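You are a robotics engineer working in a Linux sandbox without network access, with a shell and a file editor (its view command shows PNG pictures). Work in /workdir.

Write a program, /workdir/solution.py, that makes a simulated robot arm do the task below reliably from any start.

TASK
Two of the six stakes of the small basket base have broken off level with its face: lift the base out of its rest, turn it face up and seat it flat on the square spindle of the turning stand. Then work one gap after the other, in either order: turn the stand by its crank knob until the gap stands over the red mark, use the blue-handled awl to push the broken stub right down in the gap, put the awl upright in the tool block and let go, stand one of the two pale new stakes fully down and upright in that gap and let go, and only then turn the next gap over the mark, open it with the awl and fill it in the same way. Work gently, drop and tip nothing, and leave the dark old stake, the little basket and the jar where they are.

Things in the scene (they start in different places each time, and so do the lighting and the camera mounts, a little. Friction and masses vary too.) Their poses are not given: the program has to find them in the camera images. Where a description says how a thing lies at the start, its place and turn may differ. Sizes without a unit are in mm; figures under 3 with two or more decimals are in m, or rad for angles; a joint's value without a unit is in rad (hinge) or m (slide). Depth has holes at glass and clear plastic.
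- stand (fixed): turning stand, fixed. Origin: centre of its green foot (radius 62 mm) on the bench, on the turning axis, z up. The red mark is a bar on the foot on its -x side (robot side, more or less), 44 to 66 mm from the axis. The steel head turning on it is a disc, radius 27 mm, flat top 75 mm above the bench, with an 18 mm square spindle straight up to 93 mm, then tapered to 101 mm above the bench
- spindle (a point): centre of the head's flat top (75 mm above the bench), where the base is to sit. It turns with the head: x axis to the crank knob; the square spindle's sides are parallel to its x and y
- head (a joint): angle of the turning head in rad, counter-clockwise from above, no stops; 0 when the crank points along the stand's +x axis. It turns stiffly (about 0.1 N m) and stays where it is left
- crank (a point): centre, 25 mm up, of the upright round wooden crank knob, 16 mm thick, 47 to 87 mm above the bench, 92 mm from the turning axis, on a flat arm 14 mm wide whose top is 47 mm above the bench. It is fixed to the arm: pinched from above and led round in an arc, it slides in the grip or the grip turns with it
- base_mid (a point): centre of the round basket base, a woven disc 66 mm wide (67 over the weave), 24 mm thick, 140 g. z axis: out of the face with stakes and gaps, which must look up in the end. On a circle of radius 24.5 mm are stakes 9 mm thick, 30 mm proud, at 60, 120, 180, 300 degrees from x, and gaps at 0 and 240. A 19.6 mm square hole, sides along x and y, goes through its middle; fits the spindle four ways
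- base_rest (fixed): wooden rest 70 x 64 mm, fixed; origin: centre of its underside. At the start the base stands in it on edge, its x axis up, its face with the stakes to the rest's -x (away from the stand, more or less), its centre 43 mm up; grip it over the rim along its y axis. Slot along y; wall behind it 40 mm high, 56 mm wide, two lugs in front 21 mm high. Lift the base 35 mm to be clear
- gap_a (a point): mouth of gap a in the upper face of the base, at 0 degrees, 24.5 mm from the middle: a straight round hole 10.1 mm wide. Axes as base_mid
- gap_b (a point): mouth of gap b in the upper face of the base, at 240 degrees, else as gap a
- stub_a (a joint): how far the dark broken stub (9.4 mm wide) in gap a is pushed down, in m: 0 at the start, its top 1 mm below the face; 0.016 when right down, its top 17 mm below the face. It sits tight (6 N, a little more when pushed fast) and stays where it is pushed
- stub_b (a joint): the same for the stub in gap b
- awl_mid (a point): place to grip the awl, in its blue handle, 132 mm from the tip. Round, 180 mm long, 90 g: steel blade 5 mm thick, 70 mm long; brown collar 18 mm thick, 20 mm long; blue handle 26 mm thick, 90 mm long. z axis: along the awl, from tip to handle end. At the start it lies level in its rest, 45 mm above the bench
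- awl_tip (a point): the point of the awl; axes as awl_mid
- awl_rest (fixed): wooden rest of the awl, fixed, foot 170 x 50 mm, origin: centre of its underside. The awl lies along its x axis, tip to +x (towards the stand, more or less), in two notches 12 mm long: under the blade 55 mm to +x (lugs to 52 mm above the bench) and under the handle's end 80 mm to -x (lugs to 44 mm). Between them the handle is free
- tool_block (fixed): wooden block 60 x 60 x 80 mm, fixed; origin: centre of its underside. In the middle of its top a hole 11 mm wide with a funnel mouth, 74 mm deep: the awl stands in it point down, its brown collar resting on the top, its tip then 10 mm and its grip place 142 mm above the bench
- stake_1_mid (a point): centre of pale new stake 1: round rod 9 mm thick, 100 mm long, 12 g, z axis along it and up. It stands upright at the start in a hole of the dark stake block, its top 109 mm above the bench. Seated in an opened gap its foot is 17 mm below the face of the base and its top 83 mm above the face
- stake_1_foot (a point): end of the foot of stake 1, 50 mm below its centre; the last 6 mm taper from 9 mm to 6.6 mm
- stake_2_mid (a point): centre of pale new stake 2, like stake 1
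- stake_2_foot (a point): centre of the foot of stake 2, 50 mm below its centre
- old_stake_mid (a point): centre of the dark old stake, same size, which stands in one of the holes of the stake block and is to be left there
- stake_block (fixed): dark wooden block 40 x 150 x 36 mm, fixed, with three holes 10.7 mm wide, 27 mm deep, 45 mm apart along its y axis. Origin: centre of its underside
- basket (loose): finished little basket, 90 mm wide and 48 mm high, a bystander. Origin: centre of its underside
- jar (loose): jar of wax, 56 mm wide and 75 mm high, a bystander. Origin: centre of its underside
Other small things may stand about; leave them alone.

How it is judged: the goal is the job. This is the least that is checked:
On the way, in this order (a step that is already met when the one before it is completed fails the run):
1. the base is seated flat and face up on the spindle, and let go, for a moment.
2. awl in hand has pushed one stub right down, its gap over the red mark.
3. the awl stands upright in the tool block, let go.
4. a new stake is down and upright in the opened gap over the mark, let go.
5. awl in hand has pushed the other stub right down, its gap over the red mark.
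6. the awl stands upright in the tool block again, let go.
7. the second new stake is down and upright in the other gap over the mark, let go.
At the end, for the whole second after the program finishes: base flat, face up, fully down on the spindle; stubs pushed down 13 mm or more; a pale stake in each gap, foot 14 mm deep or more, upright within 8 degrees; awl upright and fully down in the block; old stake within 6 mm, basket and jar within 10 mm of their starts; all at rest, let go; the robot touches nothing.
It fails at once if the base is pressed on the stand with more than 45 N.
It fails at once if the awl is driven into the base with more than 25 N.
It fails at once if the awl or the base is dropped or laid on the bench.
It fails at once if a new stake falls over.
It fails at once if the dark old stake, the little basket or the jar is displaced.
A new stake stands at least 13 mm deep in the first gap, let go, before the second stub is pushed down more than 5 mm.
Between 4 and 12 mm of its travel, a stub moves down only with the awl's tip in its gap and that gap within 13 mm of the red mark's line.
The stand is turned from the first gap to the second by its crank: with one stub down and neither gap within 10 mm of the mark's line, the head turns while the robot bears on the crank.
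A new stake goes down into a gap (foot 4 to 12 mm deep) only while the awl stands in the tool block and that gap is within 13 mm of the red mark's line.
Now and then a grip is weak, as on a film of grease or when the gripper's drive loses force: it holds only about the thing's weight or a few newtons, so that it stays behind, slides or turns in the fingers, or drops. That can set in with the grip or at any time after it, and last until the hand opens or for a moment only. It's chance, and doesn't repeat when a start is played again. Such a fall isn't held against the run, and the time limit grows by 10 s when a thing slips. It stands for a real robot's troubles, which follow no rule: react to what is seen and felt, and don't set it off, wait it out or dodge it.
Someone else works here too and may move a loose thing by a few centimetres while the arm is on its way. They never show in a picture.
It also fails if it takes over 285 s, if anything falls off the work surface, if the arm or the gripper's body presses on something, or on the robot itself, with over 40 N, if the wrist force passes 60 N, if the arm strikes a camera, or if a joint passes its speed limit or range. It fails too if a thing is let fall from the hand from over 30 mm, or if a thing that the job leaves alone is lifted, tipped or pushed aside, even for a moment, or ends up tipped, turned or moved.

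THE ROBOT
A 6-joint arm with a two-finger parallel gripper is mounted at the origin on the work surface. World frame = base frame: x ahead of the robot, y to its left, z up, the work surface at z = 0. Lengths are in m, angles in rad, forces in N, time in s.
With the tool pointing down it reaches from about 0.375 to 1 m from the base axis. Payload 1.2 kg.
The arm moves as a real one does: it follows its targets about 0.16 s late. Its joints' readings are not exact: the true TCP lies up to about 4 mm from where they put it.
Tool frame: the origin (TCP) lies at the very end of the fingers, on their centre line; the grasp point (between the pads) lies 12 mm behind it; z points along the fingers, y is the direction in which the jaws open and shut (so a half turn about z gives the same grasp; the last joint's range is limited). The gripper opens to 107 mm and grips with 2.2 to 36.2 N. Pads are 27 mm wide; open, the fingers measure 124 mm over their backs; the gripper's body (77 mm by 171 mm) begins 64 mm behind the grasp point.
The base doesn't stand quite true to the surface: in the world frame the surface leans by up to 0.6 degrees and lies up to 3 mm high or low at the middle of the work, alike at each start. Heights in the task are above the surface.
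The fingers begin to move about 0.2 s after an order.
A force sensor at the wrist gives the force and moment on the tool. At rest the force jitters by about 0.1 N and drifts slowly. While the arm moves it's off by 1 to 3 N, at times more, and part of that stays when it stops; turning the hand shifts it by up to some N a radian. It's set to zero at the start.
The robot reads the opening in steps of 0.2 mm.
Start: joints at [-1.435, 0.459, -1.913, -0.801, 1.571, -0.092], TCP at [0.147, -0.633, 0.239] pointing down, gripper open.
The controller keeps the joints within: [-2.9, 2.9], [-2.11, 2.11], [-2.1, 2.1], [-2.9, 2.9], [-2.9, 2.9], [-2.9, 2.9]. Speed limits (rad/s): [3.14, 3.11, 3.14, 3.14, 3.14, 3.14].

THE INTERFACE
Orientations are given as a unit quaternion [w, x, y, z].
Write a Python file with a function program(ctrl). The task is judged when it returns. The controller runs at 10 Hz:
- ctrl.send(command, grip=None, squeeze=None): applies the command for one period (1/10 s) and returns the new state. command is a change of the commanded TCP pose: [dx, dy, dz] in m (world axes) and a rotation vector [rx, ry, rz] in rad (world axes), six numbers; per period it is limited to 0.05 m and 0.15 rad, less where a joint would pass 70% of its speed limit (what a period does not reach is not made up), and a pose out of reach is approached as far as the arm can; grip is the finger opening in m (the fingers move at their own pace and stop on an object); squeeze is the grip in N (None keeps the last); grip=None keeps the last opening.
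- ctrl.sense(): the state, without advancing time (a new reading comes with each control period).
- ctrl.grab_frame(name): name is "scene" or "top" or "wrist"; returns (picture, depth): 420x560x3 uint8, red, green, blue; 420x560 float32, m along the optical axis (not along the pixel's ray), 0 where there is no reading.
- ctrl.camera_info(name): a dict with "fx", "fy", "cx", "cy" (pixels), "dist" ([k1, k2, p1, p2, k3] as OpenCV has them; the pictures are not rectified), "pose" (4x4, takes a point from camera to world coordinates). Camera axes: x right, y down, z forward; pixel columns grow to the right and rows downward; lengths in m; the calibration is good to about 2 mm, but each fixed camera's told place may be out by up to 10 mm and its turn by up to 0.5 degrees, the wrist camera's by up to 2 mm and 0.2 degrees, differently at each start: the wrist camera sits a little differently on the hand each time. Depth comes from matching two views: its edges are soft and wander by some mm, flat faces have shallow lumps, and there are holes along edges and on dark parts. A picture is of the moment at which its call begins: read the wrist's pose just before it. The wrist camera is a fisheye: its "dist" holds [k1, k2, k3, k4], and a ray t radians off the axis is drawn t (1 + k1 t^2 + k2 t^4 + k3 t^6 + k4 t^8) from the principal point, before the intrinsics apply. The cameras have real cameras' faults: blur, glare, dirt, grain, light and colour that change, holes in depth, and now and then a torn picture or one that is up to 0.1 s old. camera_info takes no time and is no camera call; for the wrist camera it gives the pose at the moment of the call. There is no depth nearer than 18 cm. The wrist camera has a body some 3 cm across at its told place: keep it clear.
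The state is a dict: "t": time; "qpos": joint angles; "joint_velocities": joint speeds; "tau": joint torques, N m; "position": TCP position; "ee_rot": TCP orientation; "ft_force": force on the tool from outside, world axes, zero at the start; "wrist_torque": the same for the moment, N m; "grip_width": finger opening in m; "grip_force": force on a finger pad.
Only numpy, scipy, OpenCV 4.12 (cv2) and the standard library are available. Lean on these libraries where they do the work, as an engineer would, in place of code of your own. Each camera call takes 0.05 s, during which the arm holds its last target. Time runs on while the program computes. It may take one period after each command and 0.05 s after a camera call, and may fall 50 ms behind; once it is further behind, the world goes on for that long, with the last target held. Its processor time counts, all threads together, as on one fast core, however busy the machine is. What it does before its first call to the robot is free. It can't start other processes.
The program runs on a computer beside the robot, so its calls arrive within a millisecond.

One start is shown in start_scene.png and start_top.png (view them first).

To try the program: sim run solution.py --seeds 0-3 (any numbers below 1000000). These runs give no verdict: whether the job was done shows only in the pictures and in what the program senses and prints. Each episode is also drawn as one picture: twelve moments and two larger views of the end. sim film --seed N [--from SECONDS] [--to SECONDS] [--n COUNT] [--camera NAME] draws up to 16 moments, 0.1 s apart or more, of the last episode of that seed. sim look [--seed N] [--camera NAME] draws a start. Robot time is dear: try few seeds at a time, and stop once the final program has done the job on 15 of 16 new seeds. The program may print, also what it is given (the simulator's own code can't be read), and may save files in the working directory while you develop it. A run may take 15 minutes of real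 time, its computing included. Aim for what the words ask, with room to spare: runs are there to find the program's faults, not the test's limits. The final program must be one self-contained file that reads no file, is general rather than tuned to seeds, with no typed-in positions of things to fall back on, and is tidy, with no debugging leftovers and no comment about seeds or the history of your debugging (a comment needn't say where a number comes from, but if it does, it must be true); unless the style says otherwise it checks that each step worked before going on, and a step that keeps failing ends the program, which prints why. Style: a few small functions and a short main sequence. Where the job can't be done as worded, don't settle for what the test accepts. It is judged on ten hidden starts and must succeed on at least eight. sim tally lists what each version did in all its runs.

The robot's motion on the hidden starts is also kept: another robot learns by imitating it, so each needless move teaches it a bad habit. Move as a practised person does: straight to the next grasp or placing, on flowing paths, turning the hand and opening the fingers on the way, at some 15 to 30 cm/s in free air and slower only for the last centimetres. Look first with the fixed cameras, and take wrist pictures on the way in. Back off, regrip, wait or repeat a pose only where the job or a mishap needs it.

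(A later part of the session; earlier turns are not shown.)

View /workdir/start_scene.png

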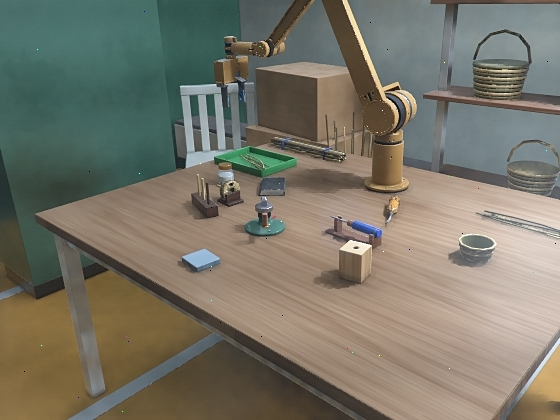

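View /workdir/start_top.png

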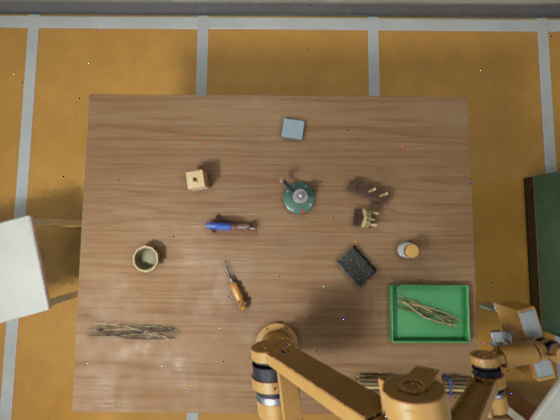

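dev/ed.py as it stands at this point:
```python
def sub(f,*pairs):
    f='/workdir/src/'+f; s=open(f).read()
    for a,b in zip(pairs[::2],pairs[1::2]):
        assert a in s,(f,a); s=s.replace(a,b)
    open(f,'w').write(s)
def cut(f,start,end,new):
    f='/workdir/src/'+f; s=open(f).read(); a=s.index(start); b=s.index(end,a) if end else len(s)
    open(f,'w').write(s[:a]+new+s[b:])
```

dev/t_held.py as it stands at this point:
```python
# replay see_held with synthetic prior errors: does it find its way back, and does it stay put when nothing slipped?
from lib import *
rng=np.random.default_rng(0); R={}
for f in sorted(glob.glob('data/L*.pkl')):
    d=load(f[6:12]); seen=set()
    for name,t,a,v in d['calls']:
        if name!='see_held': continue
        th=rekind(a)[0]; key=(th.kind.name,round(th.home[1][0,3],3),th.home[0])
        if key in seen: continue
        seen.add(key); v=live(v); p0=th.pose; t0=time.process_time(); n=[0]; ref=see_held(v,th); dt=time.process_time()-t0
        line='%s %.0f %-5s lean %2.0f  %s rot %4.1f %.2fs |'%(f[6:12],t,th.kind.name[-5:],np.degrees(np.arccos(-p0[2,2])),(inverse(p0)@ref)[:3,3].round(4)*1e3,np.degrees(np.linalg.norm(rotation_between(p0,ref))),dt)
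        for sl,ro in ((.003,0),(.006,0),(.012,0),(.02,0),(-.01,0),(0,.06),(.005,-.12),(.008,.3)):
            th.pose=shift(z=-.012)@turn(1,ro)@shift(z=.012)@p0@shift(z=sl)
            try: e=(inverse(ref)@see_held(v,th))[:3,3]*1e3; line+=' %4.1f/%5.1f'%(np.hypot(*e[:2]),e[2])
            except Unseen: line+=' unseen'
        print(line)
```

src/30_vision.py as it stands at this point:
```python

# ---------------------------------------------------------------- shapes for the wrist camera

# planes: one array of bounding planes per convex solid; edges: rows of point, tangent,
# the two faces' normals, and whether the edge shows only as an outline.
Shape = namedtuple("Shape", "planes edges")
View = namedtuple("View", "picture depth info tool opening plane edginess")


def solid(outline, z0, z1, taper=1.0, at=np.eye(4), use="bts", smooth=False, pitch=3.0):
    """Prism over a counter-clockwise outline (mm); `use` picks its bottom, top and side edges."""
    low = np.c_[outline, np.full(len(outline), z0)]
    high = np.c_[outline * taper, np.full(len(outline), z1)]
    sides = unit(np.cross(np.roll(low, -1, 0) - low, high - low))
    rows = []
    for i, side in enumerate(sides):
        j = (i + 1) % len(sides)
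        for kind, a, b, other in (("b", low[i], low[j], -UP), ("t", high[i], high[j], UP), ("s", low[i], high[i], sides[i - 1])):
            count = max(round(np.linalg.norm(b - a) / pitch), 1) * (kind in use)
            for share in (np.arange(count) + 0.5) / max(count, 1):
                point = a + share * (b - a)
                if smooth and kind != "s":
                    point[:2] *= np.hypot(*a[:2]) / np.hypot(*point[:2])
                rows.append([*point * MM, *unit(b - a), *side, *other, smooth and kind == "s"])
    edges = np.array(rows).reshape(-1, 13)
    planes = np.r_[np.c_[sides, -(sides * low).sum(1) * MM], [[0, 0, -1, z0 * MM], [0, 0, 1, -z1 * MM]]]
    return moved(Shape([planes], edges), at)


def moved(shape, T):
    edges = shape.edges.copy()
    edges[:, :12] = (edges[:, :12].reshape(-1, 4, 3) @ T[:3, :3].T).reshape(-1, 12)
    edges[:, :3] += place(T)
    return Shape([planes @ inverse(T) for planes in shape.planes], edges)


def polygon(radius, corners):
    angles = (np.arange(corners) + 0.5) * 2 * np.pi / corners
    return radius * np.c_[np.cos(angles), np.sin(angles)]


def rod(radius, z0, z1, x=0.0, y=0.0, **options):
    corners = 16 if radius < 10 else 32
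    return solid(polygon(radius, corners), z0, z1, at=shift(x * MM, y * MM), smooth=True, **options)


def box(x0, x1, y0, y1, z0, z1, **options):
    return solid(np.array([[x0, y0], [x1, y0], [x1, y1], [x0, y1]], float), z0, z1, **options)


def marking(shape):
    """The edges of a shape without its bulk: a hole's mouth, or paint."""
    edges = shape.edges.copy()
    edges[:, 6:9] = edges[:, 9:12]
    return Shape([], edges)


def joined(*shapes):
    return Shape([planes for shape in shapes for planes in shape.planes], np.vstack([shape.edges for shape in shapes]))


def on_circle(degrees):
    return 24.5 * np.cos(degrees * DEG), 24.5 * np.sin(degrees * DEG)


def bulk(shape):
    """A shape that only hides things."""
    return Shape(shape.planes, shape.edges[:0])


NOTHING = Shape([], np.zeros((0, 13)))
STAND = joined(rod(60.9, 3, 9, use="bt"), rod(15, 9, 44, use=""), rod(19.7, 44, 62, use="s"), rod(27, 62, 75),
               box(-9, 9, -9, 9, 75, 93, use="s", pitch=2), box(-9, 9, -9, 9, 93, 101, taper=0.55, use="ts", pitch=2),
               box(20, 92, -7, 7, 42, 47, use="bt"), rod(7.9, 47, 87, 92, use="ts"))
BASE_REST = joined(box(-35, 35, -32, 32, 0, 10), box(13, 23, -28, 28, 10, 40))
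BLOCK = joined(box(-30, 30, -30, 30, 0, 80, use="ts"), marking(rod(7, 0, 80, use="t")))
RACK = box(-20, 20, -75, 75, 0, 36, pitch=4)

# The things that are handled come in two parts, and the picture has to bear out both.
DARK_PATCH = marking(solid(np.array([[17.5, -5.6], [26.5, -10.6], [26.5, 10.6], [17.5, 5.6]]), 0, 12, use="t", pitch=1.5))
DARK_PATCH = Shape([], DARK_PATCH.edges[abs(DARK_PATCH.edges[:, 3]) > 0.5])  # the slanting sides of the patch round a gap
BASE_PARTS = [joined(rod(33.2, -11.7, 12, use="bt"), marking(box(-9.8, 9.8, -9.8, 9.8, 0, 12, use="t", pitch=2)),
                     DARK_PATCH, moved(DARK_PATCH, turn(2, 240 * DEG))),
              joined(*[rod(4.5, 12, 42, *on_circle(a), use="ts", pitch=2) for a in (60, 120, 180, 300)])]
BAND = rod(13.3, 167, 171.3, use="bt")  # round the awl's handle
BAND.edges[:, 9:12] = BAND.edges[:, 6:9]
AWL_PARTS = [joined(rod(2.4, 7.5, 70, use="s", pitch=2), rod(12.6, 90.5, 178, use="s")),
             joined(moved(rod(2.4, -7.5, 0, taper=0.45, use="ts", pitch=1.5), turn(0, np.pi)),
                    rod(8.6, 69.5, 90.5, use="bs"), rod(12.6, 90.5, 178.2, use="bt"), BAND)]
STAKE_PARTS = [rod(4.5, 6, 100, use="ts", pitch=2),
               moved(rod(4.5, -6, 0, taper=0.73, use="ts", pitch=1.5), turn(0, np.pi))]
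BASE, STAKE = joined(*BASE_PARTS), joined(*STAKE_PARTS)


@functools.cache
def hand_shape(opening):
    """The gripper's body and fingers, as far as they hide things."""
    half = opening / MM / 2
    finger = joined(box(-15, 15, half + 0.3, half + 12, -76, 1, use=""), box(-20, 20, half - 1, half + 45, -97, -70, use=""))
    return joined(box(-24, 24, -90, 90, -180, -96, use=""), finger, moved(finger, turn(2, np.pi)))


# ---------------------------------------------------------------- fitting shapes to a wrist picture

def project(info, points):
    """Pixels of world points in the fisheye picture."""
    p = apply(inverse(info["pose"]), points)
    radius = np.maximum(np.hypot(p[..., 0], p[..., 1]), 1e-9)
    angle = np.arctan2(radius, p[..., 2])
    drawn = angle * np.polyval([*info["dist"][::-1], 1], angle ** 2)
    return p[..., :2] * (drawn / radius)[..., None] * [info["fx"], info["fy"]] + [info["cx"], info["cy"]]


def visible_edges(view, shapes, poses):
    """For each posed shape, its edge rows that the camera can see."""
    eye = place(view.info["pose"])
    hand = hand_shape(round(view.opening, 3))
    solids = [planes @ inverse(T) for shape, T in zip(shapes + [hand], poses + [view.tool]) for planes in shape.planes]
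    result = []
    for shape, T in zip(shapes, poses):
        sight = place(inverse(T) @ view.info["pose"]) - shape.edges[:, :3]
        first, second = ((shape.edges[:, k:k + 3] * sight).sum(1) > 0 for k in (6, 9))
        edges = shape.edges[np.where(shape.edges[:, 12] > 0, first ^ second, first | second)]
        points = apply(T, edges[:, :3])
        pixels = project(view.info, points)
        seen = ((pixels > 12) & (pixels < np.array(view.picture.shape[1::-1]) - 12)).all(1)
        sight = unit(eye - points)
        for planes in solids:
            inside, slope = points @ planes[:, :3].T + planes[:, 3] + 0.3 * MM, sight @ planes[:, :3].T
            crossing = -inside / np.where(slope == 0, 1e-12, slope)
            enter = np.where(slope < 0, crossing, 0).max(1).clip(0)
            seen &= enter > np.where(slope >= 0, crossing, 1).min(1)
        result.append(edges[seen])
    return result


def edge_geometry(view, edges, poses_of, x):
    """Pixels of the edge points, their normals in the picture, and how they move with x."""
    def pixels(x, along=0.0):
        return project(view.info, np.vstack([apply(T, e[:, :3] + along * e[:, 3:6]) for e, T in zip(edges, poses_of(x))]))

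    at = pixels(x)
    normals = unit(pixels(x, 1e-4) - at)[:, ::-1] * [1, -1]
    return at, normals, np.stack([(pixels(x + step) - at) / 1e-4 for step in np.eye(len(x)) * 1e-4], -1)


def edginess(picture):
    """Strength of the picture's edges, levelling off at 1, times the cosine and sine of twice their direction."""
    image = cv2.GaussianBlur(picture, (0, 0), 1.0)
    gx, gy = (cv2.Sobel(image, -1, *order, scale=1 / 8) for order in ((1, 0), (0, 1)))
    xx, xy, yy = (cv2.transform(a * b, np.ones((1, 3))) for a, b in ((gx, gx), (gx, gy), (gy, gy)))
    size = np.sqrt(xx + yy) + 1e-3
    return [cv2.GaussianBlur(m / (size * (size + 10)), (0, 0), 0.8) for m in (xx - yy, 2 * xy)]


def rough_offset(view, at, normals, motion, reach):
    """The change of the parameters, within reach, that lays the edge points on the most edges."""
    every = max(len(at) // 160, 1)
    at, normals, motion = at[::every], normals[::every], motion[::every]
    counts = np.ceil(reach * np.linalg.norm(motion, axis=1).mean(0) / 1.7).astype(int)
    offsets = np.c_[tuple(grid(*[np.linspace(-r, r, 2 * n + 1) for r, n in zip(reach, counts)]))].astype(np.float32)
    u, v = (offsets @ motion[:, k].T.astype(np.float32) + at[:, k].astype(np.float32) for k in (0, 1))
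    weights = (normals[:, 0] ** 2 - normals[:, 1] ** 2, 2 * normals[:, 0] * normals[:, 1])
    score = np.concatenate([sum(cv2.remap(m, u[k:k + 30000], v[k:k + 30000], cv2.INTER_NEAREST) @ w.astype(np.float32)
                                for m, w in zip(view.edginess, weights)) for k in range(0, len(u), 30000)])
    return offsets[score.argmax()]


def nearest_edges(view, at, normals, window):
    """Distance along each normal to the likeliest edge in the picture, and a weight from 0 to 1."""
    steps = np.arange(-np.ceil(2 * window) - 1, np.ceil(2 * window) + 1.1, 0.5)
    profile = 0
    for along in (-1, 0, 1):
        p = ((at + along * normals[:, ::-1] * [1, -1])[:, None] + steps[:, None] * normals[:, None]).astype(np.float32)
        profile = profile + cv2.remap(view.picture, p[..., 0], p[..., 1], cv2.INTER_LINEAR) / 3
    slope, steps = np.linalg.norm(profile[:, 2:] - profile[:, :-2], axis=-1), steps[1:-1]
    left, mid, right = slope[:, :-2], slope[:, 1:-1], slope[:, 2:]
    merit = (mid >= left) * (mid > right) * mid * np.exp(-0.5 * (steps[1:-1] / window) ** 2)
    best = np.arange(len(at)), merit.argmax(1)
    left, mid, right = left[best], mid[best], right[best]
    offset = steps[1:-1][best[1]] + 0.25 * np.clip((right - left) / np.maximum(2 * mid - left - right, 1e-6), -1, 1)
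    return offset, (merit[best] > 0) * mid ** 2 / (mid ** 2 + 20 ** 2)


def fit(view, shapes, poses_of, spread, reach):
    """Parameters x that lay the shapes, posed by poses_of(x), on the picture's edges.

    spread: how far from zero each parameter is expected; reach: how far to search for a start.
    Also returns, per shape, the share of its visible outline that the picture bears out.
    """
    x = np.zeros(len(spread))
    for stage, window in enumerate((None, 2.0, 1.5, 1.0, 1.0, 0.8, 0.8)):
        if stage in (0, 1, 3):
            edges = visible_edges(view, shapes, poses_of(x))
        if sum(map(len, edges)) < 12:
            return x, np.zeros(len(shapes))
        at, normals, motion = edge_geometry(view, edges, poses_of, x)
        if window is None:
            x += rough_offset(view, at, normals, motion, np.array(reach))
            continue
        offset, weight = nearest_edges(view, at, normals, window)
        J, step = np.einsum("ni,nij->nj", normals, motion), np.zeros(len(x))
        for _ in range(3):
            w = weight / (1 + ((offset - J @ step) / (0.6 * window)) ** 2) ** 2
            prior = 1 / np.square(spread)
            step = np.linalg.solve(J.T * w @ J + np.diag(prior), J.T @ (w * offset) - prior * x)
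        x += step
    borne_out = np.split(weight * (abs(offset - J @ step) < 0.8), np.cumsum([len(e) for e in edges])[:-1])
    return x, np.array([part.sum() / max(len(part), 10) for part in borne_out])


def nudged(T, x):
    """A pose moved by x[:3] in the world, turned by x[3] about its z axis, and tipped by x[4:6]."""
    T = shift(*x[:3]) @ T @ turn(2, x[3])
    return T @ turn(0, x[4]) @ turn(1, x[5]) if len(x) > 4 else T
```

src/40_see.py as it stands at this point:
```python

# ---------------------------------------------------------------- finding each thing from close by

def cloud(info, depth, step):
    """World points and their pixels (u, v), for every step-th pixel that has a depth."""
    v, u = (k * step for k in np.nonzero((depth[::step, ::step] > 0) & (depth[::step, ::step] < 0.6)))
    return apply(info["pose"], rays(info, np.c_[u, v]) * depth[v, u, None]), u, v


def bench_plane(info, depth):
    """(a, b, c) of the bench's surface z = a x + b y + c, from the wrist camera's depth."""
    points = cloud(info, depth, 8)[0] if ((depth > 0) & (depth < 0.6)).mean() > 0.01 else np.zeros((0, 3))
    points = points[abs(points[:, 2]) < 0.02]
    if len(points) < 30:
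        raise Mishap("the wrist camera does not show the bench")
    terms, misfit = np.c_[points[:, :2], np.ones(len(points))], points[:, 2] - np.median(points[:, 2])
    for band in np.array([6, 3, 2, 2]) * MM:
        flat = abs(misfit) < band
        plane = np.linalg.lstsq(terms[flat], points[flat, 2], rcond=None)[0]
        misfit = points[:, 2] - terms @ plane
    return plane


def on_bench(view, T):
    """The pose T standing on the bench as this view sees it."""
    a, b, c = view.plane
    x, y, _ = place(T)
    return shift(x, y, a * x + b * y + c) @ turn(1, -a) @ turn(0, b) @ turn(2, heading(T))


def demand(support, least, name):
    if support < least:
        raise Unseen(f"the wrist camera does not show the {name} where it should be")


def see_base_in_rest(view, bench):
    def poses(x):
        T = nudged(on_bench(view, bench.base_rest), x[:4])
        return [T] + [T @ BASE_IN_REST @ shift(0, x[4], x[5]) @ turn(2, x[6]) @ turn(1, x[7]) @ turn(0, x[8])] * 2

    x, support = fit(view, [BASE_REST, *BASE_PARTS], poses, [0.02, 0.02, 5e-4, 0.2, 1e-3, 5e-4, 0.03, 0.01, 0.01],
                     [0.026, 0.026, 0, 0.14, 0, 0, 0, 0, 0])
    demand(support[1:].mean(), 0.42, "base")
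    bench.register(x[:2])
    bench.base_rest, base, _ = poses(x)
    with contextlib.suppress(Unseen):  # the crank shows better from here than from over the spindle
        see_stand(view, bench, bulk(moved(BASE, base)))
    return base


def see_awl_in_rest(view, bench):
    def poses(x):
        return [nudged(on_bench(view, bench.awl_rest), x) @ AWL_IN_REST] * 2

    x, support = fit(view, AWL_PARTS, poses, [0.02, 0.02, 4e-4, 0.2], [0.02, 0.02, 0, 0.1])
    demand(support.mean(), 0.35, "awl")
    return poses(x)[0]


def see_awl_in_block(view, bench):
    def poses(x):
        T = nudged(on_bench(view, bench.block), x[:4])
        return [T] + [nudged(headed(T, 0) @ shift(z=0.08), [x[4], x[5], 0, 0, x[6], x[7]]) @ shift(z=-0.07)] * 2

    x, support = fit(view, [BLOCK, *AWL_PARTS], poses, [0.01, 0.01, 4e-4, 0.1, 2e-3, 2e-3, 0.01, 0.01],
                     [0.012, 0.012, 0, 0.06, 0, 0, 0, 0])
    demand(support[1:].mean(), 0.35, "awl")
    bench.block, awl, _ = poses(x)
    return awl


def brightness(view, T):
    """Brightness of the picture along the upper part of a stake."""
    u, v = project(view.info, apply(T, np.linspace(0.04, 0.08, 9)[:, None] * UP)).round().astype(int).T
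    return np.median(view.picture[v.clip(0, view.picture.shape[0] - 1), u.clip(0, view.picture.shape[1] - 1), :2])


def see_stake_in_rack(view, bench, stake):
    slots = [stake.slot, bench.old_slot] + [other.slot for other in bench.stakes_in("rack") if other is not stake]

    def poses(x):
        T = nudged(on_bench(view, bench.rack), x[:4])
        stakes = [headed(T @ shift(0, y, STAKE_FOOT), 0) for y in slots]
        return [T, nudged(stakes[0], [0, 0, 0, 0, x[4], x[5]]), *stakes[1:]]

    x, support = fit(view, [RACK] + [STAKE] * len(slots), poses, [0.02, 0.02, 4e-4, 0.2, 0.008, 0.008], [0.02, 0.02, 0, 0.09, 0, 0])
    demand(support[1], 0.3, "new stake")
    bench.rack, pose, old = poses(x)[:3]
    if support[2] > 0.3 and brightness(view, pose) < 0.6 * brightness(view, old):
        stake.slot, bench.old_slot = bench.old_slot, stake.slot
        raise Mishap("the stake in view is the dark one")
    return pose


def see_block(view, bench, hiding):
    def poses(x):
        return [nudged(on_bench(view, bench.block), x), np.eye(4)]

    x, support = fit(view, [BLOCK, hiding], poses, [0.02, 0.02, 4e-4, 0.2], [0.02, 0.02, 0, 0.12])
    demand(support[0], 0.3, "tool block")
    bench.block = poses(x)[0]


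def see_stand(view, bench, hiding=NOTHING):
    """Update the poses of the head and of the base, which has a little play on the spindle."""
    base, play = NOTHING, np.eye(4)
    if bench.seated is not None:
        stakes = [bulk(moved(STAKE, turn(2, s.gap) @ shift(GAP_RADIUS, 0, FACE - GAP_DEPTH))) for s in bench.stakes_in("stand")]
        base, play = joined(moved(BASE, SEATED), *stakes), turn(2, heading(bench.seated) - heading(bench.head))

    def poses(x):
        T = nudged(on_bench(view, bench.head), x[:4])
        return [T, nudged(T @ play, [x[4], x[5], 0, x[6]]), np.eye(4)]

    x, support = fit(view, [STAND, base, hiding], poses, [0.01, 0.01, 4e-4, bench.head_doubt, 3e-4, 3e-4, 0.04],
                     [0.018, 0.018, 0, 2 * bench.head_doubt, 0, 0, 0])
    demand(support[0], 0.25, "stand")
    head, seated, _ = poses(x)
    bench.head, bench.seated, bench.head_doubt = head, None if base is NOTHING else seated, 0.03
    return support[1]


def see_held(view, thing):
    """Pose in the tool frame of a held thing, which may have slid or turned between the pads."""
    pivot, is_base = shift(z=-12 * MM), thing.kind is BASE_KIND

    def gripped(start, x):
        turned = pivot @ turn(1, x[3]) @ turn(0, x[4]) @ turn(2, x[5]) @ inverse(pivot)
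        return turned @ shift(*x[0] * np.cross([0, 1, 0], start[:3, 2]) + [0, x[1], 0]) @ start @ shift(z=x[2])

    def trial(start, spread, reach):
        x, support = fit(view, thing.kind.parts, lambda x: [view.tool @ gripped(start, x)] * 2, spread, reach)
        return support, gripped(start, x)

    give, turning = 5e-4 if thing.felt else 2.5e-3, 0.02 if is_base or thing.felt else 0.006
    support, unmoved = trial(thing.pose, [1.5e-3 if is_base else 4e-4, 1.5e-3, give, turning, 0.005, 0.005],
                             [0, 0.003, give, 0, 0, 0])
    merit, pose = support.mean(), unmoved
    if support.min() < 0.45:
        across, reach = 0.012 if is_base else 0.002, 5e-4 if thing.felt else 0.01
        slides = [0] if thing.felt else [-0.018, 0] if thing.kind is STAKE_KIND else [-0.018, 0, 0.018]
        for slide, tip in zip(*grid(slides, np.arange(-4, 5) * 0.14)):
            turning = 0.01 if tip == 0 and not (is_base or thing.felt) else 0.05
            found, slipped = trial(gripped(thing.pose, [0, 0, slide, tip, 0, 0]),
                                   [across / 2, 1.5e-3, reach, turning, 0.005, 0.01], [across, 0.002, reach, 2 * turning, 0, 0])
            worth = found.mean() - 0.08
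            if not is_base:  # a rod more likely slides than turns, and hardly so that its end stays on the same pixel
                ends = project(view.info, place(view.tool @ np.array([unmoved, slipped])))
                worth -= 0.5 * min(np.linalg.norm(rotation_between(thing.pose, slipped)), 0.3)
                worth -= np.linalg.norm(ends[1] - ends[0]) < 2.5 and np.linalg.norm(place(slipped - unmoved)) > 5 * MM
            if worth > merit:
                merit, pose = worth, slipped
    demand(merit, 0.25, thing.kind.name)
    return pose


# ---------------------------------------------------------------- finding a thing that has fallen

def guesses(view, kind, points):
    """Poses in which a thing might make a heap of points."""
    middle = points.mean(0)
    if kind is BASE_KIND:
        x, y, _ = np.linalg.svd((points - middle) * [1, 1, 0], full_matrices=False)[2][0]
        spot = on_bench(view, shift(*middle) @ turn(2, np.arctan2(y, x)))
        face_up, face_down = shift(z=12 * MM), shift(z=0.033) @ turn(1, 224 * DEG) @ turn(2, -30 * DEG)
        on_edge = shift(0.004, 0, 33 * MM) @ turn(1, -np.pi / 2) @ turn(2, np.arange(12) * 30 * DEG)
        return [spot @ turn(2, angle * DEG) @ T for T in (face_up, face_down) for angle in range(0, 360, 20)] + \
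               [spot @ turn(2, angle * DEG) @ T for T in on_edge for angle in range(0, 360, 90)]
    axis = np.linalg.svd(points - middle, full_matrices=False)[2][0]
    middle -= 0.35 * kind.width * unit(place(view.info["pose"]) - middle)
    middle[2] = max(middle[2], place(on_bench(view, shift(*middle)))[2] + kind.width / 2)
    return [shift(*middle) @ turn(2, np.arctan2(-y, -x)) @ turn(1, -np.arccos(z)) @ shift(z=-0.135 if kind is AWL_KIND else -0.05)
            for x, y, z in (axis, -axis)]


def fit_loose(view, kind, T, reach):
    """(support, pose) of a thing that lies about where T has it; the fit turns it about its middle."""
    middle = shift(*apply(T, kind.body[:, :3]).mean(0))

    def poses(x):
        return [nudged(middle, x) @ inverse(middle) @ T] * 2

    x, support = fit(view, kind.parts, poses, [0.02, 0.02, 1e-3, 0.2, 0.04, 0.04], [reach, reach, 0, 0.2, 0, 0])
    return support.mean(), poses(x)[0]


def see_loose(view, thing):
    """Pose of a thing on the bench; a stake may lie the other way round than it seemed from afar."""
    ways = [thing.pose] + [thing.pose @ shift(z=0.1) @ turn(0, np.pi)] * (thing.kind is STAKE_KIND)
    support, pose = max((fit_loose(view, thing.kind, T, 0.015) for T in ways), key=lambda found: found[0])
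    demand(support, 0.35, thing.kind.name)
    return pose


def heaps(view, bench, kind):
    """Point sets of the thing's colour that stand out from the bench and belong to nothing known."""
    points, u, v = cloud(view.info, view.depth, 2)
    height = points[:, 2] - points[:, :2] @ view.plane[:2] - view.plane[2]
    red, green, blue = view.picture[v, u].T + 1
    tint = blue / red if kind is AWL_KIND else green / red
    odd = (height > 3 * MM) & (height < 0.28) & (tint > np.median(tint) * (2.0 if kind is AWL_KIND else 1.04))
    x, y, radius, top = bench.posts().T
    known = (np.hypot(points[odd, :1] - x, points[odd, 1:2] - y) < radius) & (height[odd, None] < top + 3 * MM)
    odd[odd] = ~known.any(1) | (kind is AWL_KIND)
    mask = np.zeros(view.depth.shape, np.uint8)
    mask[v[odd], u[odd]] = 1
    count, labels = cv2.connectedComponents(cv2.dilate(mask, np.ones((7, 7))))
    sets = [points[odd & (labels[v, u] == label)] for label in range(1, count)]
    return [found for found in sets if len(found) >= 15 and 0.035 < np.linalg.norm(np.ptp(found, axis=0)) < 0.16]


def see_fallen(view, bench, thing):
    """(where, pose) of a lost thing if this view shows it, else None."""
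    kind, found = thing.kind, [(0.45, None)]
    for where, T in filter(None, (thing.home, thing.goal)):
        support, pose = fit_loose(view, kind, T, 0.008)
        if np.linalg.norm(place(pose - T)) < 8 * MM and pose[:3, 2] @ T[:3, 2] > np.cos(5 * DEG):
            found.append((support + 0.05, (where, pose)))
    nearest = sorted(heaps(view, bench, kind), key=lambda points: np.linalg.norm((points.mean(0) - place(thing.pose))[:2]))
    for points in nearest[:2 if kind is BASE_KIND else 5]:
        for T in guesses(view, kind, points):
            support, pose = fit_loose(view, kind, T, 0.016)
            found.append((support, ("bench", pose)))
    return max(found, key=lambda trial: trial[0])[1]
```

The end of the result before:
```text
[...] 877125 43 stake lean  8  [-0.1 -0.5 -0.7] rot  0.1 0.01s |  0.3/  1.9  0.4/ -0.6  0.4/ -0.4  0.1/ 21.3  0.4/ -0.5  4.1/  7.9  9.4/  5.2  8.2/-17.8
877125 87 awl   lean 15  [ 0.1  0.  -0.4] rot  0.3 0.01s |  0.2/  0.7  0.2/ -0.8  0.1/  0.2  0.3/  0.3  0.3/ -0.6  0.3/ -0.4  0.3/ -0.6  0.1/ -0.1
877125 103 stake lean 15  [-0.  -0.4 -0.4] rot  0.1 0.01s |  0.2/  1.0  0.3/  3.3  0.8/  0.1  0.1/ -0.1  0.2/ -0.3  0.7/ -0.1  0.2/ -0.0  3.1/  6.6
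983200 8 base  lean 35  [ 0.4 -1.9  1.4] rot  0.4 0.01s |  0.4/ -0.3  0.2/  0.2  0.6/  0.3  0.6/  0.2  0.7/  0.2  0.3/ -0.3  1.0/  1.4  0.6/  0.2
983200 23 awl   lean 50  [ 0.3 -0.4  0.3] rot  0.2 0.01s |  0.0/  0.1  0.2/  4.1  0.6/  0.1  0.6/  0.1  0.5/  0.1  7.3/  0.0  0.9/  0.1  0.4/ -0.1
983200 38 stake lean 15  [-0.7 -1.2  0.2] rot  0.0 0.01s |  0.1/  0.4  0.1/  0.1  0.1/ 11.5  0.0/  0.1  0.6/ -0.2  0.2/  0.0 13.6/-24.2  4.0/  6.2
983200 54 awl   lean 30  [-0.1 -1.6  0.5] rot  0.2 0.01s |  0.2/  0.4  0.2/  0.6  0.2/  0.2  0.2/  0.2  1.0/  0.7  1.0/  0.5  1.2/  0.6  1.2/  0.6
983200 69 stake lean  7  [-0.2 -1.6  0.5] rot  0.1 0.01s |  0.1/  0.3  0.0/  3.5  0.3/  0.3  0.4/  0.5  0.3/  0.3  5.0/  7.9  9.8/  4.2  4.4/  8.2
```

```bash
cd /workdir/dev && python - <<'E'
from ed import *
sub('30_vision.py','''STAKE_PARTS = [rod(4.5, 6, 100, use="ts", pitch=2),
               moved(rod(4.5, -6, 0, taper=0.73, use="ts", pitch=1.5), turn(0, np.pi))]''',
'''FOOT = [moved(rod(4.5, -6, 0, taper=0.73, use=use, pitch=pitch), turn(0, np.pi)) for use, pitch in (("s", 1.5), ("t", 0.65))]
STAKE_PARTS = [joined(rod(4.5, 6, 100, use="ts", pitch=2), FOOT[0]), FOOT[1]]''')
cut('40_see.py','    merit, pose = support.mean(), unmoved','    demand(merit, 0.25','''    merit, pose = support.mean(), unmoved
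    slides = [0] if thing.felt else [-0.018, 0] if thing.kind is STAKE_KIND else [-0.018, 0, 0.018]
    tips = np.arange(-4, 5) * 0.14 if support.min() < 0.45 else [0]
    across, reach = 0.012 if is_base else 0.002, 5e-4 if thing.felt else 0.01
    for slide, tip in zip(*grid(slides, tips)):
        turning = 0.01 if tip == 0 and not (is_base or thing.felt) else 0.05
        found, slipped = trial(gripped(thing.pose, [0, 0, slide, tip, 0, 0]),
                               [across / 2, 1.5e-3, reach, turning, 0.005, 0.01], [across, 0.002, reach, 2 * turning, 0, 0])
        worth = found.mean() - 0.08
        if not is_base:  # a rod more likely slides than turns, and hardly so that its end stays on the same pixel
            ends = project(view.info, place(view.tool @ np.array([unmoved, slipped])))
            worth -= 0.5 * min(np.linalg.norm(rotation_between(thing.pose, slipped)), 0.3)
            worth -= np.linalg.norm(ends[1] - ends[0]) < 2.5 and np.linalg.norm(place(slipped - unmoved)) > 8 * MM
        if worth > merit:
            merit, pose = worth, slipped
''')
E
cd ..; export OMP_NUM_THREADS=1; python dev/t_held.py 2>&1 | sort -k3,3 -s
```

```text
056923 28 awl   lean 50  [-0.2 -0.2 -0.6] rot  0.1 0.06s |  0.0/  0.1  0.1/ -0.1  0.0/  0.0  0.7/ -0.1  0.8/ -0.1  0.3/ -0.0  0.2/ -0.1  0.6/ -0.1
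056923 61 awl   lean 15  [0.  0.5 0.2] rot  0.1 0.06s |  0.1/  0.1  0.2/  0.7  0.1/ -0.1  0.2/  0.1  0.1/  0.0  0.1/  0.2  0.2/ -0.2  0.1/ -0.3
173386 27 awl   lean 50  [-0.3 -1.8  0.6] rot  0.3 0.06s |  0.2/  0.2  0.4/ -0.2  0.4/ -0.2  0.8/ -0.2  0.8/ -0.2  7.8/  1.6  0.4/ -0.2  0.4/ -0.3
173386 63 awl   lean 30  [1.4 1.1 0.2] rot  0.1 0.41s |  0.0/  0.2  0.7/  0.2  0.7/  0.3  0.7/  0.2  0.7/  0.2  0.7/  0.2  1.3/  0.0  2.7/ -0.1
224507 23 awl   lean 50  [ 0.3 -1.4 -0.3] rot  0.2 0.05s |  0.0/  0.0  0.1/ -0.0  0.1/  0.1  0.1/  0.0  0.2/  0.1  7.3/  0.9  0.3/ -0.0  0.1/  0.0
224507 53 awl   lean  0  [-0.2 -1.2  0.2] rot  0.2 0.05s |  0.1/  0.3  0.0/ -0.1  2.8/  6.8  0.1/ -0.3  0.2/ -0.6  8.0/ -0.5  0.0/ -0.6  0.0/ -0.5
405936 25 awl   lean 70  [ 0.2  0.2 -0.6] rot  0.2 0.06s |  0.0/  0.1  0.2/  0.0  0.2/  0.0  0.2/  0.0  0.2/  0.0  7.5/  0.7  0.6/  0.1  0.6/  0.1
405936 56 awl   lean 30  [-0.5  0.3  0.5] rot  0.2 0.06s |  0.0/  0.1  0.1/  0.2  0.8/ -0.1  0.4/  0.3  0.4/  0.3  0.5/  0.2  0.5/  0.1  0.9/ -0.1
436655 25 awl   lean 65  [ 0.1 -1.2 -0.3] rot  0.1 0.06s |  0.0/  0.1  0.3/  0.1  0.3/  0.1  0.3/  0.1  0.3/  0.1  7.3/  0.8  0.5/  0.1  0.6/  0.1
436655 58 awl   lean 30  [-0.4  0.  -0.3] rot  0.2 0.06s |  0.0/  0.3  0.3/  0.2  0.2/  0.1  0.2/  0.1  0.3/  0.2  7.4/  2.5  0.8/  0.1  1.1/  0.4
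682869 26 awl   lean 50  [ 0.4 -1.3 -0.6] rot  0.1 0.06s |  0.0/  0.9  0.6/  0.1  0.9/  0.4  1.2/  0.6  1.2/  0.7  7.0/  1.0  1.7/  0.8  2.1/  0.9
682869 56 awl   lean  0  [ 1.2  1.4 -3.3] rot  0.1 0.06s |  0.6/ -1.4  1.4/  2.7  0.6/ -1.3  0.4/ -1.6  0.6/ -1.3  0.5/ -1.3  0.4/ -1.8  0.4/ -1.6
682869 70 awl   lean  0  [0.3 0.2 2. ] rot  0.5 0.06s |  0.1/  0.4  0.1/  0.8  0.1/  0.9  0.2/  0.6  0.8/ -3.8  0.4/  2.7  0.3/  0.8  0.0/  1.4
877125 26 awl   lean 70  [-0.1 -0.7 -0.2] rot  0.1 0.06s |  0.0/  0.1  0.0/ -0.1  0.0/ -0.1  0.1/ -0.1  0.0/ -0.1  7.6/  0.7 14.8/  0.7  0.0/ -0.1
877125 87 awl   lean 15  [ 0.1  0.  -0.4] rot  0.3 0.06s |  0.2/  0.7  0.2/ -0.8  0.1/  0.2  0.3/  0.3  0.3/ -0.6  0.3/ -0.4  0.3/ -0.6  0.1/ -0.1
983200 23 awl   lean 50  [ 0.3 -0.4  0.3] rot  0.2 0.06s |  0.0/  0.1  0.5/  0.1  0.6/  0.1  0.6/  0.1  0.5/  0.1  7.3/  0.0  0.9/  0.1  0.4/ -0.1
983200 54 awl   lean 30  [-0.1 -1.6  0.5] rot  0.2 0.06s |  0.2/  0.4  0.2/  0.6  0.2/  0.2  0.2/  0.2  1.0/  0.7  1.0/  0.5  1.2/  0.6  1.2/  0.6
056923 10 base  lean 75  [ 0.4 -0.6 -0.7] rot  0.3 0.06s |  0.1/  0.0  0.1/ -0.0  0.1/ -0.0  0.2/ -0.0  0.1/ -0.0  0.2/ -0.0  0.1/ -0.0  0.1/ -0.0
173386 9 base  lean 70  [ 0.4 -1.6 -0.6] rot  0.4 0.06s |  0.1/  0.0  0.7/ -0.1  0.6/ -0.1  0.6/ -0.1  0.5/ -0.0  0.5/ -0.1  0.6/ -0.1  0.5/ -0.1
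224507 8 base  lean 45  [ 0.6 -1.6  0.4] rot  0.3 0.07s |  0.0/  0.0  0.1/  0.0  0.0/  0.0  0.0/  0.0  0.1/  0.0  0.2/  0.0  0.0/  0.0  0.1/  0.0
405936 10 base  lean 55  [0.  0.2 0.8] rot  0.6 0.06s |  0.1/  0.0  0.6/ -0.1  1.2/ -0.2  0.4/ -0.0  0.4/ -0.0  0.3/ -1.2  1.2/ -0.2  1.0/ -0.1
436655 10 base  lean 60  [-10.9  -0.8   1.7] rot  3.4 0.45s |  0.3/  0.1  0.0/ -0.0  0.0/  0.0  0.5/  0.1  0.0/ -0.0  0.0/ -0.0  0.0/ -0.0  0.4/  0.0
682869 8 base  lean 45  [-1.1 -1.8 -0.5] rot  0.6 0.49s |  1.0/  1.6  5.0/  3.8  5.1/  1.8  2.6/  1.3  5.2/  3.8  1.8/  1.2  5.0/  3.8  4.6/  1.7
877125 10 base  lean 45  [-2.  -0.4  1.1] rot  0.5 0.07s |  0.1/  0.0  5.4/ -1.1  1.0/ -0.0  5.4/ -1.1  5.0/ -1.1  1.3/  0.1  4.9/ -1.1  5.3/ -1.1
983200 8 base  lean 35  [ 0.4 -1.9  1.4] rot  0.4 0.07s |  0.4/ -0.3  0.2/  0.2  0.6/  0.3  0.6/  0.2  0.7/  0.2  0.6/  0.2  0.9/ -0.6  0.6/  0.2
056923 43 stake lean  0  [-0.3  0.3 -0.5] rot  0.0 0.21s |  0.2/  1.4  0.2/  0.3  0.3/  0.5  0.1/  0.2  0.0/ -0.2  4.2/ 10.4  2.8/ -9.3  0.3/  0.3
056923 77 stake lean  7  [ 0.6  0.5 -0.1] rot  0.1 0.03s |  0.1/  0.4  0.4/  1.7  0.1/  0.1  0.2/  0.3  0.1/ -0.2  3.9/  8.1  3.8/ -8.5  0.2/  0.3
173386 41 stake lean  7  [-0.1  0.3  0.8] rot  0.0 0.03s |  1.2/ -0.1  1.3/ -0.6  1.2/ -0.4  1.3/ -0.3  1.3/ -0.5  6.8/ 13.1  8.9/ 17.8  9.0/ 18.1
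224507 38 stake lean 22  [-1.2 -0.6  0.1] rot  0.0 0.03s |  0.1/  0.3  0.1/ -0.1  0.6/ -0.9  0.5/ -0.8  0.1/ -0.2  4.1/  5.3 11.3/-15.8  0.2/  0.0
224507 68 stake lean 22  [-0.3 -1.5  1.1] rot  0.1 0.03s |  0.2/  0.5  0.5/  1.2  0.5/ -0.6  0.4/ -0.4  0.5/ -0.7  4.6/  6.6 10.6/-14.4  4.7/ -6.2
405936 41 stake lean  7  [-0.  -0.  -0.4] rot  0.0 0.03s |  0.4/  1.4  0.0/  0.0  0.2/ -0.4  0.1/ -0.2  0.2/ -0.5  4.0/  8.5  0.0/ -0.1  4.0/  8.6
405936 73 stake lean  7  [-0.1 -0.1 -0. ] rot  0.0 0.04s |  0.1/  0.5  0.1/  0.2  0.0/ -0.0  0.1/  0.1  0.2/ -9.1  3.9/  8.2  3.4/ -8.2  3.9/  8.3
436655 43 stake lean  7  [-0.1  0.7  0.1] rot  0.1 0.04s |  0.2/  0.3  0.1/ -0.5  0.4/ -1.4  0.3/ -1.1  0.1/ -0.4  4.0/  6.9  4.5/-10.3  0.4/  0.4
436655 74 stake lean  7  [-0.1  0.6 -0.1] rot  0.1 0.04s |  0.2/  0.7  0.6/ -1.4  0.4/ -0.9  0.1/ -0.2  0.3/ -0.6  3.5/  6.9  4.1/ -9.1  3.4/  7.1
682869 42 stake lean  7  [-0.1 -1.4  0.4] rot  0.1 0.04s |  0.1/  0.3  0.2/  0.6  0.4/  0.6  0.3/  0.4  0.2/  0.2  5.1/-10.9 13.1/-27.0  4.7/-10.3
682869 96 stake lean  0  [1.4 0.5 0.9] rot  0.1 0.04s |  0.2/  0.7  0.4/  1.7  0.5/  1.2  0.3/  0.7  0.2/  0.4  4.0/ 10.5  0.4/  0.8  4.0/ 10.7
877125 43 stake lean  8  [-0.  -0.5 -0.5] rot  0.1 0.04s |  0.4/  1.7  0.6/  2.8  0.5/  1.6  0.3/ -0.4  0.4/ -0.7  1.2/ -2.1 11.7/-24.5  0.5/  1.0
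877125 103 stake lean 15  [ 0.  -0.4 -0.3] rot  0.1 0.04s |  0.3/-15.9  0.5/  2.8  8.7/ -0.2  8.8/ -0.1  0.3/ -0.3  4.8/ -8.0  4.2/ -9.1  4.8/ -7.9
983200 38 stake lean 15  [-0.7 -1.2  0.3] rot  0.0 0.04s |  0.1/  0.3  0.4/  1.2  0.0/ -0.1  0.3/  0.2  0.2/ -0.1  3.9/  6.1 13.6/-24.2  3.8/  6.3
983200 69 stake lean  7  [-0.2 -1.6  0.4] rot  0.1 0.04s |  0.1/  0.3  0.5/ -0.1  0.6/  0.1  0.3/  0.5  0.5/ -0.0  5.8/ 11.5 12.2/-22.5  4.1/  8.5
```

```bash
cd /workdir/dev && python - <<'E'
from ed import *
sub('40_see.py','''if support.min() < 0.45 else [0]
''','''if support.min() < 0.45 else [-0.07, 0, 0.07] if thing.kind is AWL_KIND else [0]
''')
E
cd ..; export OMP_NUM_THREADS=1; python dev/t_held.py 2>&1 | grep awl
```

```text
056923 28 awl   lean 50  [-0.2 -0.2 -0.6] rot  0.1 0.15s |  0.0/  0.1  0.0/ -0.1  0.0/  0.0  0.7/ -0.1  0.8/ -0.1  0.3/ -0.0  0.2/ -0.1  0.6/ -0.1
056923 61 awl   lean 15  [0.  0.5 0.2] rot  0.1 0.15s |  0.1/  0.1  0.2/  0.7  0.1/ -0.1  0.2/  0.1  0.1/  0.0  0.1/  0.2  0.2/ -0.2  0.1/ -0.3
173386 27 awl   lean 50  [-0.3 -1.8  0.6] rot  0.3 0.14s |  0.2/  0.2  0.4/ -0.3  0.4/ -0.2  0.8/ -0.2  0.8/ -0.2  0.2/ -0.2  0.4/ -0.2  0.4/ -0.3
173386 63 awl   lean 30  [1.4 1.1 0.2] rot  0.1 0.40s |  0.0/  0.2  0.7/  0.2  0.7/  0.3  0.7/  0.2  0.7/  0.2  0.7/  0.2  1.3/  0.0  2.7/ -0.1
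224507 23 awl   lean 50  [ 0.3 -1.4 -0.3] rot  0.2 0.13s |  0.0/  0.0  0.1/ -0.0  0.1/  0.1  0.1/  0.0  0.2/  0.1  7.3/  0.9  0.3/ -0.0  0.1/  0.0
224507 53 awl   lean  0  [-0.2 -1.2  0.2] rot  0.2 0.15s |  0.1/  0.3  0.0/ -0.1  2.8/  6.8  0.1/ -0.3  0.2/ -0.6  0.1/ -0.2  0.0/ -0.6  0.0/ -0.5
405936 25 awl   lean 70  [ 0.2  0.2 -0.6] rot  0.2 0.14s |  0.0/  0.1  0.2/  0.0  0.2/  0.0  0.2/  0.0  0.2/  0.0  7.5/  0.7  0.6/  0.1  0.6/  0.1
405936 56 awl   lean 30  [-0.5  0.3  0.5] rot  0.2 0.14s |  0.0/  0.1  0.1/  0.2  0.8/ -0.1  0.4/  0.3  0.4/  0.3  0.5/  0.2  0.5/  0.1  0.9/ -0.1
436655 25 awl   lean 65  [ 0.1 -1.2 -0.3] rot  0.1 0.14s |  0.0/  0.1  0.3/  0.1  0.3/  0.1  0.3/  0.1  0.3/  0.1  7.3/  0.8  0.5/  0.1  0.6/  0.1
436655 58 awl   lean 30  [-0.4  0.  -0.3] rot  0.2 0.13s |  0.0/  0.3  0.3/  0.2  0.2/  0.1  0.2/  0.1  0.3/  0.2  7.4/  2.5  0.8/  0.1  1.1/  0.4
682869 26 awl   lean 50  [ 0.4 -1.3 -0.6] rot  0.1 0.14s |  0.0/  0.9  1.0/  0.1  0.9/  0.4  1.2/  0.6  1.2/  0.7  1.7/  0.8  1.7/  0.8  2.1/  0.9
682869 56 awl   lean  0  [ 1.2  1.4 -3.3] rot  0.1 0.14s |  0.6/ -1.4  1.4/  2.7  0.6/ -1.3  0.4/ -1.6  0.6/ -1.3  0.5/ -1.3  0.4/ -1.8  0.4/ -1.6
682869 70 awl   lean  0  [0.3 0.2 2. ] rot  0.5 0.15s |  0.1/  0.4  0.1/  0.8  0.1/  0.9  0.2/  0.6  0.8/ -3.8  0.4/  2.7  0.3/  0.8  0.0/  1.4
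877125 26 awl   lean 70  [-0.1 -0.7 -0.2] rot  0.1 0.14s |  0.0/  0.1  0.0/ -0.1  0.0/ -0.1  0.1/ -0.1  0.0/ -0.1  7.6/  0.7 14.8/  0.7  0.0/ -0.1
877125 87 awl   lean 15  [ 0.1  0.  -0.4] rot  0.3 0.15s |  0.2/  0.7  0.2/ -0.8  0.1/  0.2  0.3/  0.3  0.3/ -0.6  0.3/ -0.4  0.3/ -0.6  0.1/ -0.1
983200 23 awl   lean 50  [ 0.3 -0.4  0.3] rot  0.2 0.14s |  0.0/  0.1  0.3/ -0.1  0.6/  0.1  0.6/  0.1  0.5/  0.1  1.3/  0.1  0.9/  0.1  0.4/ -0.1
983200 54 awl   lean 30  [-0.1 -1.6  0.5] rot  0.2 0.14s |  0.2/  0.4  0.2/  0.6  0.2/  0.2  0.2/  0.2  1.0/  0.7  1.0/  0.5  1.2/  0.6  1.2/  0.6
```

```bash
cd /workdir/dev && python - <<'E'
from ed import *
sub('30_vision.py','''[joined(rod(2.4, 7.5, 70, use="s", pitch=2), rod(12.6, 90.5, 178, use="s")),''','''[rod(2.4, 7.5, 70, use="s", pitch=2), rod(12.6, 90.5, 178, use="s"),''',
'come in two parts, and the picture has to bear out both.','come in parts, and the picture has to bear out each of them.')
sub('40_see.py','@ AWL_IN_REST] * 2','@ AWL_IN_REST] * 3','@ shift(z=-0.07)] * 2','@ shift(z=-0.07)] * 3','''demand(support[1:].mean(), 0.35, "awl")''','''demand(support[2:].mean(), 0.35, "awl")''',
'''        x, support = fit(view, thing.kind.parts, lambda x: [view.tool @ gripped(start, x)] * 2, spread, reach)''',
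'''        x, support = fit(view, parts, lambda x: [view.tool @ gripped(start, x)] * len(parts), spread, reach)''',
'pivot, is_base = shift(z=-12 * MM), thing.kind is BASE_KIND','pivot, parts, is_base = shift(z=-12 * MM), thing.kind.parts, thing.kind is BASE_KIND',
'inverse(middle) @ T] * 2','inverse(middle) @ T] * len(kind.parts)')
E
cd ..; export OMP_NUM_THREADS=1; python dev/t_held.py 2>&1 | grep awl
```

```text
056923 28 awl   lean 50  [-0.2 -0.2 -0.6] rot  0.1 0.15s |  0.0/  0.1  0.0/ -0.1  0.0/  0.0  0.7/ -0.1  0.8/ -0.1  7.6/  1.8  0.2/ -0.1  0.6/ -0.1
056923 61 awl   lean 15  [0.  0.5 0.2] rot  0.1 0.15s |  0.1/  0.1  0.2/  0.7  0.1/ -0.1  0.2/  0.1  0.1/  0.0  0.1/  0.2  0.2/ -0.2  0.1/ -0.3
173386 27 awl   lean 50  [-0.3 -1.8  0.6] rot  0.3 0.15s |  0.2/  0.2  0.4/ -0.3  0.4/ -0.2  0.8/ -0.2  0.8/ -0.2  0.5/ -0.2  0.4/ -0.2  0.7/ -0.2
173386 63 awl   lean 30  [1.4 1.1 0.2] rot  0.1 0.45s |  0.0/  0.2  0.7/  0.2  0.6/  0.2  0.7/  0.2  0.7/  0.2  0.7/  0.2 15.4/ -2.7  2.7/ -0.1
224507 23 awl   lean 50  [ 0.3 -1.4 -0.3] rot  0.2 0.15s |  0.0/  0.0  0.1/ -0.0  0.2/  0.0  0.1/  0.0  0.2/  0.1  7.3/  0.9  0.3/ -0.0  0.1/  0.0
224507 53 awl   lean  0  [-0.2 -1.2  0.2] rot  0.2 0.15s |  0.1/  0.3  0.7/  3.1  2.8/  6.8  0.1/ -0.3  0.2/ -0.6  0.0/ -0.1  0.0/ -0.6  0.0/ -0.5
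405936 25 awl   lean 70  [ 0.2  0.2 -0.6] rot  0.2 0.17s |  0.0/  0.1  0.2/  0.0  0.2/  0.0  0.2/  0.0  0.2/  0.0  7.5/  0.7  0.6/  0.1  0.6/  0.1
405936 56 awl   lean 30  [-0.5  0.3  0.5] rot  0.2 0.16s |  0.0/  0.1  0.1/  0.2  0.4/  0.2  0.4/  0.3  0.4/  0.3  0.5/  0.2  0.5/  0.1  0.9/ -0.1
436655 25 awl   lean 65  [ 0.1 -1.2 -0.3] rot  0.1 0.16s |  0.0/  0.1  0.3/  0.1  0.3/  0.1  0.3/  0.1  0.3/  0.1  7.3/  0.8  0.5/  0.1  0.6/  0.1
436655 58 awl   lean 30  [-0.4  0.  -0.3] rot  0.2 0.16s |  0.0/  0.3  0.3/  0.2  0.3/  0.2  0.2/  0.1  0.3/  0.2  7.4/  2.5  0.8/  0.1  0.8/  0.2
682869 26 awl   lean 50  [ 0.4 -1.3 -0.6] rot  0.1 0.16s |  0.0/  0.9  0.2/  3.1  0.9/  0.4  1.2/  0.6  1.2/  0.7  7.0/  1.0  1.7/  0.8  2.1/  0.9
682869 56 awl   lean  0  [ 1.2  1.4 -3.3] rot  0.1 0.16s |  0.6/ -1.4  0.1/  6.9  0.6/ -1.3  0.4/ -1.6  1.0/ -4.8  0.5/ -1.3  0.4/ -1.8  0.4/ -1.6
682869 70 awl   lean  0  [0.3 0.2 2. ] rot  0.5 0.17s |  0.1/  0.4  0.1/  0.8  0.1/  0.9  1.2/  3.3  4.4/ -0.3  6.8/ -9.0 17.8/-24.5  0.0/  1.4
877125 26 awl   lean 70  [-0.1 -0.7 -0.2] rot  0.1 0.16s |  0.0/  0.1  0.0/ -0.1  0.0/ -0.1  0.1/ -0.1  0.0/ -0.1  7.6/  0.7 14.8/  0.7  0.0/ -0.1
877125 87 awl   lean 15  [ 0.1  0.  -0.4] rot  0.3 0.17s |  0.2/  0.7  0.3/  0.3  0.1/  0.2  0.3/  0.3  0.2/  0.4  7.6/  3.0  0.3/ -0.6  0.1/ -0.1
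983200 23 awl   lean 50  [ 0.3 -0.4  0.3] rot  0.2 0.16s |  0.0/  0.1  0.3/ -0.1  0.6/  0.1  0.6/  0.1  0.6/  0.1  0.5/  0.1  0.9/  0.1  0.9/  0.1
983200 54 awl   lean 30  [-0.1 -1.6  0.5] rot  0.2 0.17s |  0.2/  0.4  0.2/  0.6  0.2/  0.2  0.2/  0.2  0.2/  0.1  1.0/  0.5  1.4/  0.4  0.3/  0.1
```

```bash
cd /workdir/dev && python - <<'E'
from ed import *
cut('30_vision.py','AWL_PARTS = [','FOOT = ','''AWL_PARTS = [moved(rod(2.4, -7.5, 0, taper=0.45, use="ts", pitch=0.8), turn(0, np.pi)),
             joined(rod(2.4, 7.5, 70, use="s", pitch=2), rod(12.6, 90.5, 178, use="s")),
             joined(rod(8.6, 69.5, 90.5, use="bs"), rod(12.6, 90.5, 178.2, use="bt"), BAND)]
''')
E
cd ..; export OMP_NUM_THREADS=1; python dev/t_held.py 2>&1 | grep awl
```

```text
056923 28 awl   lean 50  [-0.2 -0.2 -0.6] rot  0.1 0.15s |  0.0/  0.1  0.3/ -0.1  0.0/  0.0  0.5/ -0.1  0.6/ -0.1  0.3/ -0.1  0.1/ -0.1  0.5/ -0.1
056923 61 awl   lean 15  [-0.1  0.5  0.1] rot  0.1 0.16s |  0.0/  0.1  0.2/  0.8  0.1/ -0.1  0.2/  0.1  0.0/ -0.1  0.1/ -0.0  0.1/ -0.2  0.0/  0.0
173386 27 awl   lean 50  [-0.3 -1.8  0.6] rot  0.3 0.16s |  0.2/  0.2  0.4/ -0.3  0.4/ -0.2  0.4/ -0.2  0.4/ -0.3  0.6/ -0.2  0.4/ -0.2  0.7/ -0.2
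173386 63 awl   lean 30  [1.4 1.1 0.2] rot  0.1 0.45s |  0.0/  0.2  0.7/  0.2  0.4/  0.4  0.7/  0.2  0.7/  0.2  0.7/  0.2  1.2/  0.0 36.4/ 11.0
224507 23 awl   lean 50  [ 0.4 -1.5 -0.3] rot  0.3 0.16s |  0.0/  0.1  0.2/ -0.1  0.1/  0.1  0.2/  0.1  0.1/ -0.0  0.1/  0.0  0.3/ -0.0  0.1/ -0.0
224507 53 awl   lean  0  [-0.  -1.2  0.2] rot  0.3 0.15s |  0.1/  0.3  0.7/  2.9  0.1/  0.3  0.0/ -0.1  0.0/ -0.3  0.0/ -0.2  0.0/ -0.5  0.0/ -0.3
405936 25 awl   lean 70  [ 0.3  0.1 -0.6] rot  0.2 0.42s |  0.0/  0.0  0.2/  0.0  0.2/  0.0  0.2/  0.0  0.2/  0.0  0.0/ -0.0  0.7/  0.1  0.7/  0.1
405936 56 awl   lean 30  [-0.6  0.4  0.5] rot  0.3 0.15s |  0.1/  0.1  0.1/  0.2  0.4/  0.2  0.4/  0.3  0.4/  0.2  0.5/  0.2  0.5/  0.1  0.6/  0.1
436655 25 awl   lean 65  [ 0.1 -1.3 -0.3] rot  0.1 0.15s |  0.1/  0.1  0.3/  0.1  0.0/  0.0  0.3/  0.1  0.3/  0.1  7.2/  0.8  0.6/  0.1  0.6/  0.1
436655 58 awl   lean 30  [-0.4 -0.  -0.3] rot  0.2 0.15s |  0.0/  0.2  0.2/  2.1  1.0/  0.4  1.4/  0.0  1.2/  0.2  0.3/  0.2  1.0/  0.2 36.1/ 12.8
682869 26 awl   lean 50  [ 0.5 -1.3 -0.6] rot  0.2 0.15s |  0.0/  0.9  1.2/  0.7  1.3/  0.8  1.2/  0.7  1.2/  0.7  1.4/  0.7  1.6/  0.9  1.9/  0.9
682869 56 awl   lean  0  [ 1.2  1.4 -3.3] rot  0.1 0.42s |  0.5/ -1.5  1.6/  4.2  0.5/ -1.3  0.4/ -1.6  0.5/ -1.2  0.5/ -1.4  0.5/ -1.8  0.4/ -1.6
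682869 70 awl   lean  0  [0.1 0.2 2. ] rot  0.5 0.16s |  0.1/  0.4  0.1/  0.8  0.2/  0.8  0.3/  0.7  1.2/ -8.7  0.1/  0.6  0.3/  0.8  0.2/  0.8
877125 26 awl   lean 70  [-0.1 -0.7 -0.2] rot  0.1 0.42s |  0.0/  0.1  0.0/ -0.1  0.0/ -0.1  0.1/ -0.1  0.0/ -0.1  7.6/  0.7 14.7/  0.7  0.0/ -0.1
877125 87 awl   lean 15  [ 0.1  0.  -0.4] rot  0.3 0.16s |  0.3/  0.7  1.0/  3.6  0.1/  0.3  0.2/ -0.4  0.2/ -0.5  0.1/  0.2  0.2/ -0.6  0.0/  0.2
983200 23 awl   lean 50  [ 0.3 -0.4  0.2] rot  0.2 0.15s |  0.0/  0.1  0.2/ -0.1  0.5/  0.1  0.5/  0.1  0.3/ -0.1  0.4/  0.1  0.7/ -0.0  0.7/ -0.0
983200 54 awl   lean 30  [ 0.  -1.6  0.5] rot  0.2 0.15s |  0.2/  0.4  0.2/  0.6  0.9/  0.7  0.9/  0.7  0.9/  0.7  0.9/  0.5  1.1/  0.6  1.3/  0.5
```

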